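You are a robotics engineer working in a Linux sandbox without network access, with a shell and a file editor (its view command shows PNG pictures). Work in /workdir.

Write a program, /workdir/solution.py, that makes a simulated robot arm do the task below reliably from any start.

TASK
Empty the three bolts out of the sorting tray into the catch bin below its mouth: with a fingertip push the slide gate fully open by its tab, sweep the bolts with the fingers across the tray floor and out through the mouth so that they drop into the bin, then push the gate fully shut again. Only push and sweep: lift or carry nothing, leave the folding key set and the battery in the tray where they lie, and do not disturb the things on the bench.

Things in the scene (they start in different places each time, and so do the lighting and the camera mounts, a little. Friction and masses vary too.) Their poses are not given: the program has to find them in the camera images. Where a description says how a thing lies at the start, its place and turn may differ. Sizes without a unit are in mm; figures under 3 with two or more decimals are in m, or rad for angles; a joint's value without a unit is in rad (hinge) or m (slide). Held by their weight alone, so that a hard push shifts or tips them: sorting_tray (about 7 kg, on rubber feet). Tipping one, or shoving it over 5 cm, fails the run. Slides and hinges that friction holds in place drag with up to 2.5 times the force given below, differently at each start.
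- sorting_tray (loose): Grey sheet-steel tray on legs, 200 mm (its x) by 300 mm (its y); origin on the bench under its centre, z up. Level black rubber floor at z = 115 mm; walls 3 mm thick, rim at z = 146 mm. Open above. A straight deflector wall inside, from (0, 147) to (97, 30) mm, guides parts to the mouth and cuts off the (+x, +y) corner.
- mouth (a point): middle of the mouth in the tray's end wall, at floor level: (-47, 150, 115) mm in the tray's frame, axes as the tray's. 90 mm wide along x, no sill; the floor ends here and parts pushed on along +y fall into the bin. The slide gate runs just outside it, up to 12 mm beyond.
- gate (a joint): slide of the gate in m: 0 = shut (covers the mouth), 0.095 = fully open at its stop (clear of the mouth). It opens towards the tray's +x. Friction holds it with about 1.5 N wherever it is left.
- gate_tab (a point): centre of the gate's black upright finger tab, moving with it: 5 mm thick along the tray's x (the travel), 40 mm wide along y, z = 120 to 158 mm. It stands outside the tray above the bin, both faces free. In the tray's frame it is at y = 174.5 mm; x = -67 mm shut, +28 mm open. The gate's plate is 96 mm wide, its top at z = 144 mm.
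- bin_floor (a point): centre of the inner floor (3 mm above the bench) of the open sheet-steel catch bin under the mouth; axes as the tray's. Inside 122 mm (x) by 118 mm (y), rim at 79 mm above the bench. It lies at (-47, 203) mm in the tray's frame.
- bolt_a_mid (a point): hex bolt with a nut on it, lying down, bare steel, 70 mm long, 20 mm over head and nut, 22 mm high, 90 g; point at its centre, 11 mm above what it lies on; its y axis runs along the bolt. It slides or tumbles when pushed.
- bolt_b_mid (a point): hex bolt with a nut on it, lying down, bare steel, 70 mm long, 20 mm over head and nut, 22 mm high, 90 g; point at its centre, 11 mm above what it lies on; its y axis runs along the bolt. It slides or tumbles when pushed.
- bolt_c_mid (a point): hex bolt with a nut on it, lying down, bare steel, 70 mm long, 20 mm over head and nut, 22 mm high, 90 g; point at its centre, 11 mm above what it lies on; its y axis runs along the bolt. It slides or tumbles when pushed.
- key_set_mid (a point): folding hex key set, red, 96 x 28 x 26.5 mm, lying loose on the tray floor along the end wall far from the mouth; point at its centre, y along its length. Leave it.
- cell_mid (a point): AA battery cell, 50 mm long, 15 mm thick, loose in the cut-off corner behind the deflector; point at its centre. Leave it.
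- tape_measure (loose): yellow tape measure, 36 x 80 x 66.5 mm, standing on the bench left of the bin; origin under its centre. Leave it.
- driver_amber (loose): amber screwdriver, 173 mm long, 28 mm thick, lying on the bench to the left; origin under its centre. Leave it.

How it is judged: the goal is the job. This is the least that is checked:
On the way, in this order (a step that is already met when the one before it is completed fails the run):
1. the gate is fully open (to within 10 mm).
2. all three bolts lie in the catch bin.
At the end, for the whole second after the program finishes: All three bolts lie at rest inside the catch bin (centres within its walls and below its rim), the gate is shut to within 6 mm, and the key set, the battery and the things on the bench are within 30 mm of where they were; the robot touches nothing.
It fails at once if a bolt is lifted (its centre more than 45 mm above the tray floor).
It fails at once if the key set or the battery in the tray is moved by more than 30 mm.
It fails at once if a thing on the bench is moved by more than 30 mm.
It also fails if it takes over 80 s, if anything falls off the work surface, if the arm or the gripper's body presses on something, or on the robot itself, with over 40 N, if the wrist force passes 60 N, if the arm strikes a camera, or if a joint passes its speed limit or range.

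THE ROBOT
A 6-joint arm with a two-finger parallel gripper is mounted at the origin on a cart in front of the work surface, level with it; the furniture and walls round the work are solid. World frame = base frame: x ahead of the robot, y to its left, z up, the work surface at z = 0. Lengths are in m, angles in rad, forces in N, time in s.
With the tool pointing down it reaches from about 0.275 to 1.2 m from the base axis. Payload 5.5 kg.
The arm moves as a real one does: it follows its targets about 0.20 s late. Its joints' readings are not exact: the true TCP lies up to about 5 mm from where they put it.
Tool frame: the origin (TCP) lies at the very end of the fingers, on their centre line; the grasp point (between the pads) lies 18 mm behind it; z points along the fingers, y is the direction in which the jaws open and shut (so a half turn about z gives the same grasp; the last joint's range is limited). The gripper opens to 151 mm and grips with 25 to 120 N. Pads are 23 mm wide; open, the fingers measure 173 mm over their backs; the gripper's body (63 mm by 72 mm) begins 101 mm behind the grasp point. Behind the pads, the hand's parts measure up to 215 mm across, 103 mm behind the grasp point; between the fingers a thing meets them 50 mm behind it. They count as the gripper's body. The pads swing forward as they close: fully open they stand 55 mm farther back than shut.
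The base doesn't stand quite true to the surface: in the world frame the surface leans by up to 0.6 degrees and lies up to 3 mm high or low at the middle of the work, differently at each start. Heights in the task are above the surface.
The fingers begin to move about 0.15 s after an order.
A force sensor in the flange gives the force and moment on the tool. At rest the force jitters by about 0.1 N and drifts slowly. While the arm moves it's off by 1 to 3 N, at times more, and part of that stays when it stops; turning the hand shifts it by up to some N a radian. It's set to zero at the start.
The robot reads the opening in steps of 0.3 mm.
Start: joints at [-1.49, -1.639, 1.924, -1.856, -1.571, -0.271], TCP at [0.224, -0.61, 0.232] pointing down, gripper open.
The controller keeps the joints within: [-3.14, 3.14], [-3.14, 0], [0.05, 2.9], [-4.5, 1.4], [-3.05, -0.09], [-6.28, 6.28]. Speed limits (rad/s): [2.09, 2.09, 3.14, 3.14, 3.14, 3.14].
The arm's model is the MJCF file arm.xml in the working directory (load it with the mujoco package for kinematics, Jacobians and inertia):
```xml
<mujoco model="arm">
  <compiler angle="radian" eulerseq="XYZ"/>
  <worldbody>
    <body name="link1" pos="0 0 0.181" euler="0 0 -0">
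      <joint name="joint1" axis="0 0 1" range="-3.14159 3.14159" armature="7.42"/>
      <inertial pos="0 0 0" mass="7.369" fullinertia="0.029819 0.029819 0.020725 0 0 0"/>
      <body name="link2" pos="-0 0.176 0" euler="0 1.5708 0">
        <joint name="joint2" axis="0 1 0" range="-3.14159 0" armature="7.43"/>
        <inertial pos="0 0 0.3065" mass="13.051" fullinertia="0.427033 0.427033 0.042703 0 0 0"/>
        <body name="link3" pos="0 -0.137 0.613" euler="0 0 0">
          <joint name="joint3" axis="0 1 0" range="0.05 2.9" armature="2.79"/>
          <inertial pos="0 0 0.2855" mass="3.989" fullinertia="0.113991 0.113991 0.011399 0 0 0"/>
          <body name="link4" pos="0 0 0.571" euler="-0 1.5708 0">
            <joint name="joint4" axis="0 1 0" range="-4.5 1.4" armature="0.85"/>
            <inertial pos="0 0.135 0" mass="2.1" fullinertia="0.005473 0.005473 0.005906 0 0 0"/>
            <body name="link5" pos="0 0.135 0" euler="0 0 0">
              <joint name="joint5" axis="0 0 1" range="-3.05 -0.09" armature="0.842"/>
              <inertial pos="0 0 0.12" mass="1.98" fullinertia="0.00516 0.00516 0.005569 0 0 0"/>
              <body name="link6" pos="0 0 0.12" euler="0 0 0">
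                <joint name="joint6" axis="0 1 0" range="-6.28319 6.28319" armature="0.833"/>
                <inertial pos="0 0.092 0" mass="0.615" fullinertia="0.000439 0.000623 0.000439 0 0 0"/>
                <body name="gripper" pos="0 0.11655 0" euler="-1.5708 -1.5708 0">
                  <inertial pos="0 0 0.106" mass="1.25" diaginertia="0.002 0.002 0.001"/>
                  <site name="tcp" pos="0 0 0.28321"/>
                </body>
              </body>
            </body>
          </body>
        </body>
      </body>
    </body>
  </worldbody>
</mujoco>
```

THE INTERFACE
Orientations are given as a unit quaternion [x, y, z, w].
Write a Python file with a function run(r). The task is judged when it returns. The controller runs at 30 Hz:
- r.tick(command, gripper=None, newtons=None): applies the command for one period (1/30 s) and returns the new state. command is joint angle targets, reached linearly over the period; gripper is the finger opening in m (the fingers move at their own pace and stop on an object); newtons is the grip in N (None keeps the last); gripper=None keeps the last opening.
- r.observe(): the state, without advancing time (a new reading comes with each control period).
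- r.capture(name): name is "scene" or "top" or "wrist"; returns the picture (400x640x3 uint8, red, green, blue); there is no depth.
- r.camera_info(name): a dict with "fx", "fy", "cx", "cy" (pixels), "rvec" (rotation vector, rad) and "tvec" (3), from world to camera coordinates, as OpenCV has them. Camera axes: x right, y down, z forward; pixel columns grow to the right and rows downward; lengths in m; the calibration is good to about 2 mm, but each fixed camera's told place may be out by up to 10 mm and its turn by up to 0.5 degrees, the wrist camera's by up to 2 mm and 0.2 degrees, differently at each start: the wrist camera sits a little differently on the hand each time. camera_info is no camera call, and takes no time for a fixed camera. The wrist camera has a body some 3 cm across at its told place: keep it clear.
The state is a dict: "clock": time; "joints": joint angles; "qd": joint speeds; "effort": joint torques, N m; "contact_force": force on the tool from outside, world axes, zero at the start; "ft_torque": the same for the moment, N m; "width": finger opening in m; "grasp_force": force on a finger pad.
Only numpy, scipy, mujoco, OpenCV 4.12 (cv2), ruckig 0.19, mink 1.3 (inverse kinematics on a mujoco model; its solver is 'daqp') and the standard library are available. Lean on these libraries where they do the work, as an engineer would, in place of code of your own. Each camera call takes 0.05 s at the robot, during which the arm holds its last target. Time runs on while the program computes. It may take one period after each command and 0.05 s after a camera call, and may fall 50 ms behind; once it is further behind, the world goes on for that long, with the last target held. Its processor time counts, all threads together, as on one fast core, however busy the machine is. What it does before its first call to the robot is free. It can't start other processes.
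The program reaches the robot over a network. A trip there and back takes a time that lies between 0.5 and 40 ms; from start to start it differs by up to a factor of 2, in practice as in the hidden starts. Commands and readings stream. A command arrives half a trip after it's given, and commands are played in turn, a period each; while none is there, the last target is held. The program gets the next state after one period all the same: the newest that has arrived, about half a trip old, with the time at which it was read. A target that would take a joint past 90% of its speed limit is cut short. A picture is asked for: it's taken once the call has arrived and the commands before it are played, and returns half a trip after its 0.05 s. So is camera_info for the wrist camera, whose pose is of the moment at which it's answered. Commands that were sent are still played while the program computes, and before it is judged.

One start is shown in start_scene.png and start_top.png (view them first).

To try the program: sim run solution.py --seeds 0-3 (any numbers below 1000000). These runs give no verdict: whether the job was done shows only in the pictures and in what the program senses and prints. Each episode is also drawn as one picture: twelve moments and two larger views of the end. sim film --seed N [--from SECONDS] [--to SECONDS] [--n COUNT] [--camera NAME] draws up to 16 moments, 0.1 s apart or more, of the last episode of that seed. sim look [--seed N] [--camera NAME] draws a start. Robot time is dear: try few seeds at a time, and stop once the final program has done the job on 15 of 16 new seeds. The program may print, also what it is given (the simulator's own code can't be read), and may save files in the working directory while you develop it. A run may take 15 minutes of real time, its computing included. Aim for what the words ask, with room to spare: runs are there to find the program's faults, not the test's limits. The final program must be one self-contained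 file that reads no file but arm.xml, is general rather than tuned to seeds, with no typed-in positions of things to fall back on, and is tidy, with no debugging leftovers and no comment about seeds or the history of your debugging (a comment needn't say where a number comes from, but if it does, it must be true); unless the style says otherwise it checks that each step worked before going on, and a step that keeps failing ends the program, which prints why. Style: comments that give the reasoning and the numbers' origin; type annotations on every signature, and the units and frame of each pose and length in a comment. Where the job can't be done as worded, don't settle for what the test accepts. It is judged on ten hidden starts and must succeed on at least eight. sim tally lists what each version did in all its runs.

```bash
cd /workdir; ls -la; cat arm.xml | head -5; sim --help; nproc; python3 --version
```

View /workdir/start_scene.png

View /workdir/start_top.png

```text
total 612
drwxr-xr-x  3 agent agent   4096 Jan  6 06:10 .
drwxr-xr-x 23 root  root    4096 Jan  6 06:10 ..
-rw-r--r--  1 agent agent   1917 Jan  1  1970 arm.xml
drwxr-xr-x  2 agent agent   4096 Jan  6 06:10 pics
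-rw-r--r--  1 agent agent 315910 Jan  1  1970 start_scene.png
-rw-r--r--  1 agent agent 288211 Jan  1  1970 start_top.png
<mujoco model="arm">
  <compiler angle="radian" eulerseq="XYZ"/>
  <worldbody>
    <body name="link1" pos="0 0 0.181" euler="0 0 -0">
      <joint name="joint1" axis="0 0 1" range="-3.14159 3.14159" armature="7.42"/>
usage: sim [-h] {run,look,film,tally} ...

positional arguments:
  {run,look,film,tally}

options:
  -h, --help            show this help message and exit
4
Python 3.13.15
```

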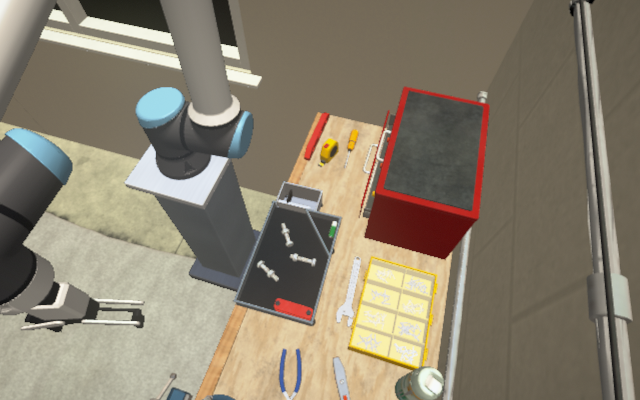

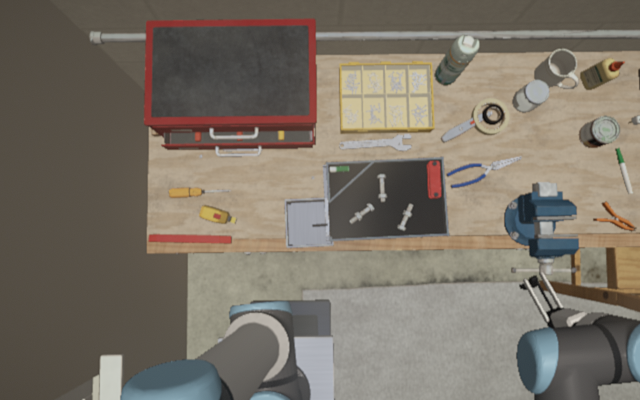

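```bash
cd /workdir; sim run --help; sim look --help; sim film --help; ls pics; for s in 1 2 3 4 5 6; do sim look --seed $s --camera top; done; sim look --seed 1 --camera wrist; ls pics
```

```text
usage: sim run [-h] [--seeds SEEDS] [--film] program

positional arguments:
  program

options:
  -h, --help     show this help message and exit
  --seeds SEEDS
  --film
usage: sim look [-h] [--seed SEED] [--camera CAMERA]

options:
  -h, --help       show this help message and exit
  --seed SEED
  --camera CAMERA
usage: sim film [-h] [--seed SEED] [--from START] [--to STOP] [--n N]
                [--camera CAMERA]

options:
  -h, --help       show this help message and exit
  --seed SEED
  --from START
  --to STOP
  --n N
  --camera CAMERA
picture: /workdir/pics/look_1.png
picture: /workdir/pics/look_2.png
picture: /workdir/pics/look_3.png
picture: /workdir/pics/look_4.png
picture: /workdir/pics/look_5.png
picture: /workdir/pics/look_6.png
picture: /workdir/pics/look_7.png
look_1.png
look_2.png
look_3.png
look_4.png
look_5.png
look_6.png
look_7.png
```

```bash
cd /workdir; python3 -c "
import cv2,numpy as np
I=[cv2.imread(f'pics/look_{i}.png') for i in range(1,7)]
print(I[0].shape)
cv2.imwrite('m.png',np.vstack([np.hstack(I[i:i+2]) for i in (0,2,4)]))"
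```

View /workdir/m.png

View /workdir/pics/look_7.png

```text
(400, 640, 3)
```

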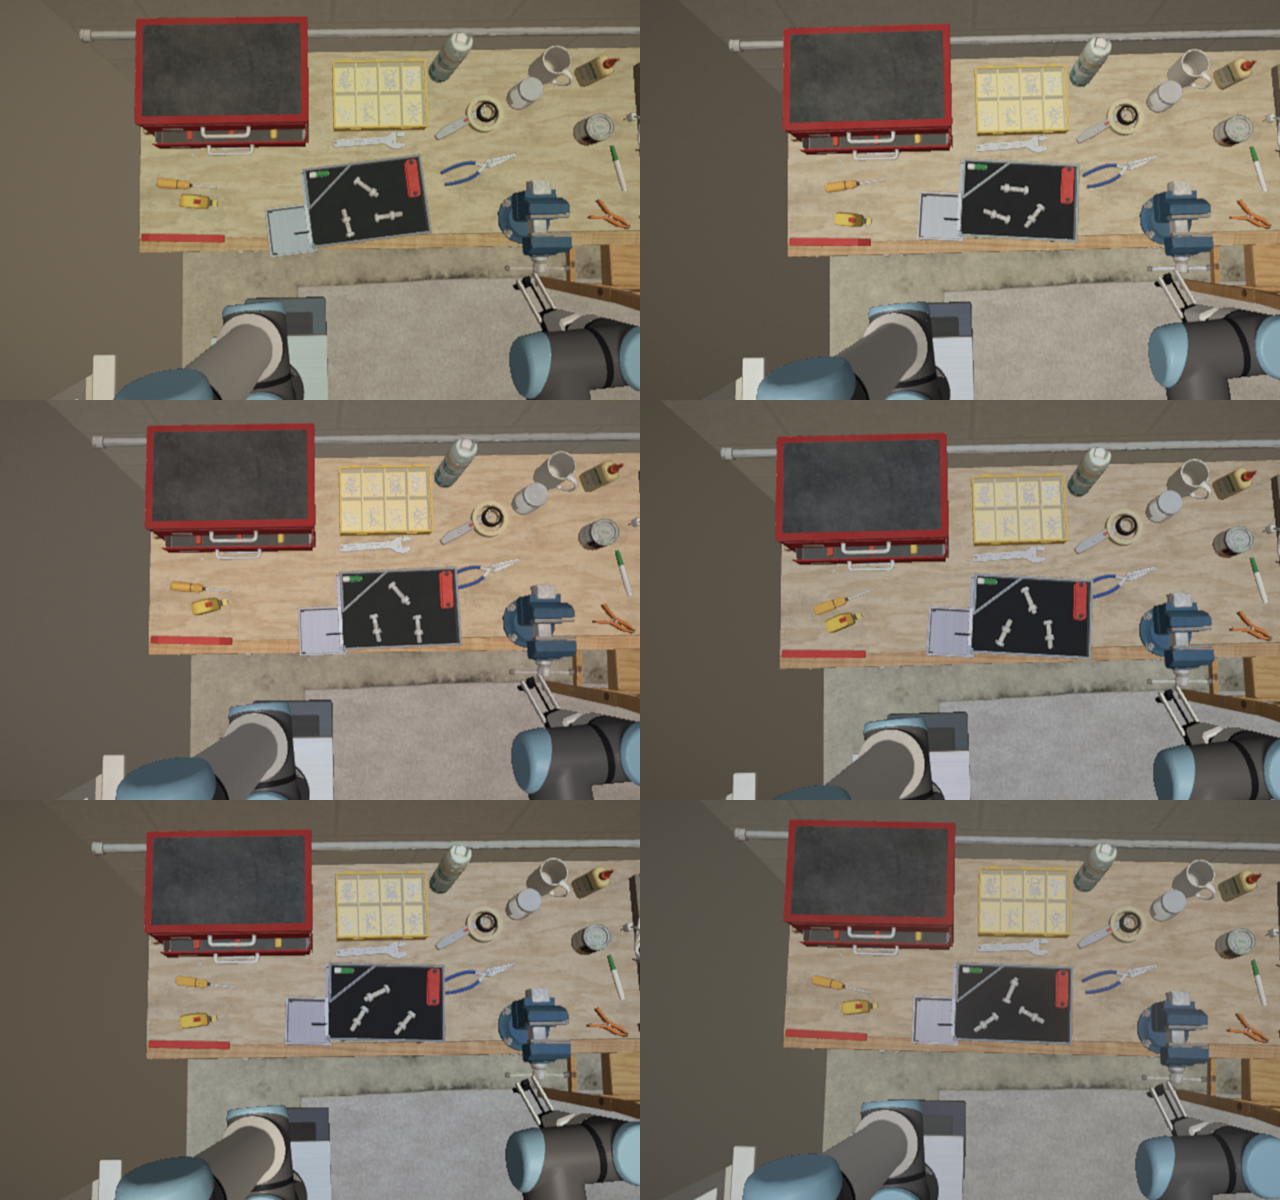

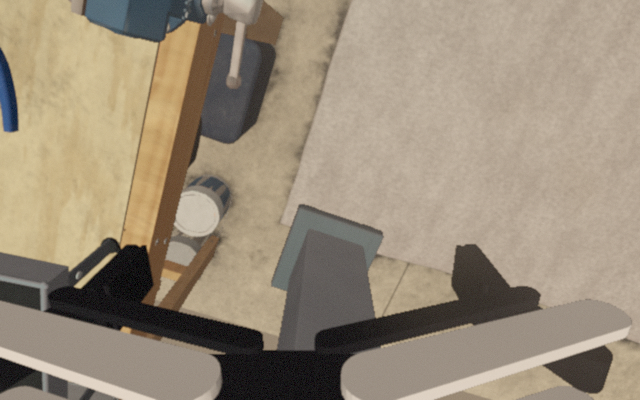

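```bash
cd /workdir; mkdir -p dev data; cat > dev/probe0.py <<'E'
import numpy as np, mujoco, cv2
from scipy.spatial.transform import Rotation as R
def run(r):
    m=mujoco.MjModel.from_xml_path('arm.xml'); d=mujoco.MjData(m)
    s=r.observe(); print(s)
    d.qpos[:]=s['joints']; mujoco.mj_kinematics(m,d)
    p=d.site_xpos[0].copy(); Rt=d.site_xmat[0].reshape(3,3).copy(); print(p,Rt)
    for n in ('scene','top','wrist'):
        c=r.camera_info(n); print(n,c)
        Rc=R.from_rotvec(c['rvec']).as_matrix(); o=-Rc.T@np.array(c['tvec']); print(o,Rc.T)
    print('cam in tool',Rt.T@(o-p),Rt.T@Rc.T)
    for i in range(45):
        s=r.tick(s['joints'] if i==0 else q,gripper=0.0)
        if i==0:q=s['joints']
        print(round(s['clock'],3),s['width'],s['grasp_force'])
    cv2.imwrite('data/w0.png',r.capture('wrist')[...,::-1])
E
sim run dev/probe0.py --seeds 0; ls pics data
```

```text
seed 0: ran (2.86 s)
  peaks (forces smoothed over 0.04 s; joint_speed as a share of its limit): {'wrist_N': 0.24, 'joint_speed': 0.0}
  printed:
    {'clock': 0.0, 'joints': array([-1.49001805, -1.63870985,  1.92423455, -1.85629315, -1.57079912,
           -0.27104711]), 'qd': array([ 0.00071428, -0.00014269, -0.0007922 , -0.00030211, -0.00087767,
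            0.00023925]), 'effort': array([-1.68005454e-01, -3.98878773e+01, -4.72071303e+01, -4.57099097e+00,
           -6.30591227e-05,  1.37439362e-02]), 'contact_force': array([0., 0., 0.]), 'ft_torque': array([-7.73472962e-05, -1.08830117e-03,  6.58324695e-04]), 'grasp_force': 0.0, 'width': 0.15069600000000002}
    [ 0.22396463 -0.61018924  0.23199241] [[ 3.44615399e-01 -9.38743962e-01 -9.07695995e-06]
     [-9.38743962e-01 -3.44615399e-01  3.36117240e-05]
     [-3.46808631e-05 -3.06217632e-06 -9.99999999e-01]]
    scene {'fx': 370.44027167564633, 'fy': 370.44027167564633, 'cx': 312.1519498954821, 'cy': 202.8585128426399, 'rvec': array([ 2.55764425,  0.41733561, -0.13981165]), 'tvec': array([-0.43331105, -0.18865717,  1.33863377])}
    [ 0.70400413 -0.67661478  1.03046639] [[ 0.94666395  0.26589614 -0.18200719]
     [ 0.32187773 -0.80647016  0.49598448]
     [-0.01490301 -0.52811469 -0.84904227]]
    top {'fx': 501.865474008357, 'fy': 501.865474008357, 'cx': 316.52030767137205, 'cy': 201.76006267611697, 'rvec': array([ 2.16188154, -2.16276643,  0.11598592]), 'tvec': array([-0.1137258 ,  0.54928309,  1.36490066])}
    [ 0.39446011 -0.11947757  1.41694235] [[-1.86300561e-04 -9.93827947e-01  1.10932313e-01]
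     [-9.99991956e-01  6.29626096e-04  3.96134306e-03]
     [-4.00673932e-03 -1.10930682e-01 -9.93820069e-01]]
    wrist {'fx': 384.99822816492104, 'fy': 384.99822816492104, 'cx': 324.66217728585696, 'cy': 200.36389366049582, 'rvec': array([-0.53135437,  2.98210746,  0.54778788]), 'tvec': array([-0.01091081,  0.53728298,  0.69179246])}
    [ 0.24813207 -0.70579685  0.45568644] [[-9.38457849e-01 -3.22849989e-01 -1.22738544e-01]
     [-3.45393783e-01  8.77192334e-01  3.33521729e-01]
     [-1.21760635e-05  3.55389214e-01 -9.34718410e-01]]
    cam in tool [ 0.09807178  0.01026013 -0.22369747] [[ 8.29302648e-04 -9.34730410e-01 -3.55356685e-01]
     [ 9.99999656e-01  7.78403134e-04  2.86206190e-04]
     [ 9.08512735e-06 -3.55356800e-01  9.34730734e-01]]
    0.033 0.15069600000000002 0.0
    0.067 0.15069600000000002 0.0
    0.1 0.15069600000000002 0.0
    0.133 0.15069600000000002 0.0
    0.167 0.14960400000000001 0.0
    0.2 0.146328 0.0
    0.233 0.14277900000000002 0.0
    0.267 0.138684 0.0
    0.3 0.13431600000000002 0.0
    0.333 0.12940200000000002 0.0
    0.367 0.124215 0.0
    0.4 0.11875500000000001 0.0
    0.433 0.11274900000000002 0.0
    0.467 0.10647000000000001 0.0
    0.5 0.099918 0.0
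    0.533 0.09309300000000001 0.0
    0.567 0.08626800000000001 0.0
    0.6 0.08053500000000001 0.0
    0.633 0.075075 0.0
    0.667 0.069888 0.0
    0.7 0.064428 0.0
    0.733 0.059241 0.0
    0.767 0.053781 0.0
    0.8 0.048594000000000005 0.0
    0.833 0.043134000000000006 0.0
    0.867 0.037947 0.0
    0.9 0.032487 0.0
    0.933 0.0273 0.0
    0.967 0.021840000000000002 0.0
    1.0 0.016380000000000002 0.0
    1.033 0.011193000000000002 0.0
    1.067 0.005733 0.0
    1.1 0.001092 0.0
    1.133 0.0 0.0
    1.167 0.0 0.0
    1.2 0.0 0.0
    1.233 0.0 0.0
    1.267 0.0 0.0
    1.3 0.0 0.0
    1.333 -0.0 0.0
    1.367 0.0 0.0
    1.4 -0.0 0.0
    1.433 -0.0 0.0
    1.467 0.0 0.0
    1.5 0.0 0.0
seed 0 drawn, picture: /workdir/pics/film_1_0.png
1 run
data:
w0.png

pics:
film_1_0.png
look_1.png
look_2.png
look_3.png
look_4.png
look_5.png
look_6.png
look_7.png
```

View /workdir/data/w0.png

View /workdir/pics/film_1_0.png

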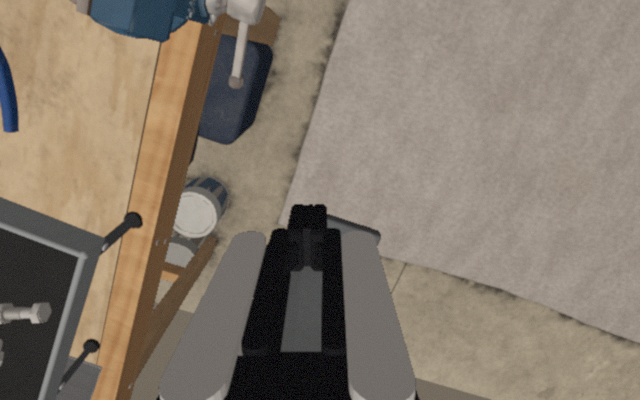

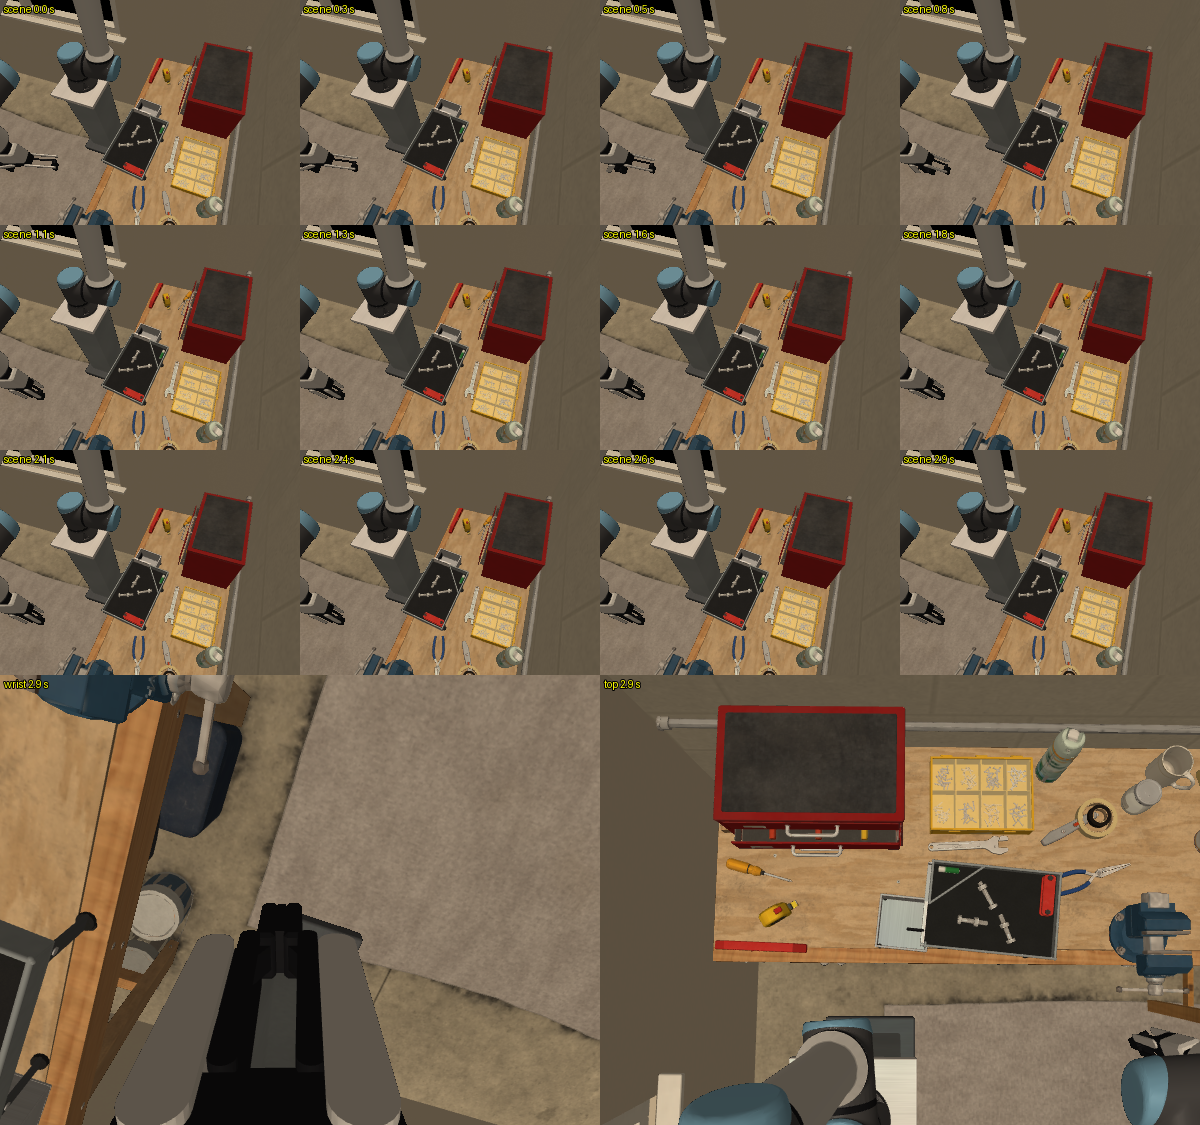

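```bash
cd /workdir; cat > dev/probe1.py <<'E'
import numpy as np, mujoco, cv2, pickle, os, time
from scipy.spatial.transform import Rotation as R
m=mujoco.MjModel.from_xml_path('arm.xml'); d=mujoco.MjData(m)
def fk(q):
    d.qpos[:]=q; mujoco.mj_kinematics(m,d); mujoco.mj_comPos(m,d)
    return d.site_xpos[0].copy(), d.site_xmat[0].reshape(3,3).copy()
def ik(q,p,a):
    Rt=np.array([[np.cos(a),np.sin(a),0],[np.sin(a),-np.cos(a),0],[0,0,-1]]); q=q.copy()
    for i in range(4):
        p0,R0=fk(q); J=np.zeros((6,6)); mujoco.mj_jacSite(m,d,J[:3],J[3:],0)
        q+=np.linalg.solve(J,np.r_[p-p0,R.from_matrix(Rt@R0.T).as_rotvec()])
    return q
def run(r):
    s=r.observe(); q=s['joints'].copy(); p,Rt=fk(q); cur=np.r_[p,np.arctan2(Rt[1,0],Rt[0,0])]
    out=[]; log=[]
    def snap(n):
        im=r.capture(n); c=r.camera_info(n); s=r.observe(); out.append((n,im,c,s))
        if n=='wrist':
            p,Rt=fk(s['joints']); Rc=R.from_rotvec(c['rvec']).as_matrix(); o=-Rc.T@np.array(c['tvec'])
            print(round(s['clock'],2),'cam in tool',np.round(1e3*Rt.T@(o-p),2),np.round(R.from_matrix(Rt.T@Rc.T).as_rotvec(degrees=True),2),'err',np.round(1e3*(p-cur[:3]),2),np.round(s['contact_force'],1))
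    def go(g,T,w):
        nonlocal q,cur
        g=np.array(g); n=int(T*30)
        for i in range(1,n+16):
            u=min(1,i/n); u=u*u*u*(10-15*u+6*u*u); x=cur+(g-cur)*u; q=ik(q,x[:3],x[3]); s=r.tick(q,gripper=w); log.append((s['clock'],x,fk(s['joints'])[0],s['contact_force']))
        cur=g
    snap('top'); snap('scene'); snap('wrist')
    go([.45,-.27,.32,0],2,0.0); snap('wrist'); snap('scene')
    go([.53,-.33,.36,np.pi/2],1.5,0.025); snap('wrist')
    go([.52,-.36,.19,np.pi/2],1.2,0.025); snap('wrist')
    go([.50,-.18,.22,np.pi/2],1.2,0.04); snap('wrist'); snap('scene'); snap('top')
    k=len([f for f in os.listdir('data') if f.startswith('p1_')])
    pickle.dump((out,log),open(f'data/p1_{int(abs(out[0][2]["tvec"][0])*1e6)}.pkl','wb'))
E
sim run dev/probe1.py --seeds 0,6; ls data; python3 -c "
import pickle,glob,cv2,numpy as np
for k,f in enumerate(sorted(glob.glob('data/p1_*'))):
    o,l=pickle.load(open(f,'rb')); I=[o[i][1] for i in (3,5,6,7,8,9)]
    cv2.imwrite(f'm{k}.png',np.vstack([np.hstack(I[i:i+2]) for i in (0,2,4)])[...,::-1])"
```

```text
seed 0: ran (9.75 s)
  peaks (forces smoothed over 0.04 s; joint_speed as a share of its limit): {'wrist_N': 1.19, 'joint_speed': 0.58}
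  printed:
    0.17 cam in tool [  98.06   10.27 -223.7 ] [-16.34 -16.32  88.87] err [ 0.01 -0.   -0.  ] [0.2 0.  0.1]
    2.72 cam in tool [  98.06   10.27 -223.66] [-16.34 -16.33  88.87] err [-0.01 -0.02  0.01] [-7.9 -3.2 -0.3]
    4.83 cam in tool [  98.05   10.25 -223.69] [-16.34 -16.33  88.87] err [ 0.01  0.02 -0.02] [ -5.7 -13.3  -0.3]
    6.58 cam in tool [  98.04   10.26 -223.65] [-16.34 -16.33  88.87] err [0.01 0.02 0.05] [ -4.9 -13.3   0.3]
    8.34 cam in tool [  98.04   10.28 -223.68] [-16.34 -16.32  88.87] err [-0.01 -0.03 -0.  ] [ -5.3 -13.5   0.3]
seed 6: ran (9.75 s)
  peaks (forces smoothed over 0.04 s; joint_speed as a share of its limit): {'wrist_N': 1.19, 'joint_speed': 0.58}
  printed:
    0.17 cam in tool [  98.07   10.25 -223.66] [-16.34 -16.33  88.87] err [0.01 0.   0.01] [0.1 0.3 0. ]
    2.72 cam in tool [  98.06   10.27 -223.69] [-16.34 -16.32  88.87] err [-0.02 -0.01 -0.02] [-4.8 -1.1 -0.1]
    4.83 cam in tool [  98.06   10.27 -223.68] [-16.34 -16.33  88.87] err [-0.01  0.01 -0.01] [-5.  -7.  -0.2]
    6.58 cam in tool [  98.08   10.27 -223.66] [-16.34 -16.32  88.87] err [-0.01 -0.02  0.04] [-4.8 -6.9  0.2]
    8.34 cam in tool [  98.05   10.26 -223.68] [-16.34 -16.33  88.87] err [ 0.02 -0.02 -0.01] [-5.1 -7.4  0.1]
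seed 0 drawn, picture: /workdir/pics/film_3_0.png
seed 6 drawn, picture: /workdir/pics/film_3_6.png
2 run
p1_113725.pkl
p1_150057.pkl
w0.png
```

View /workdir/m0.png

View /workdir/m1.png

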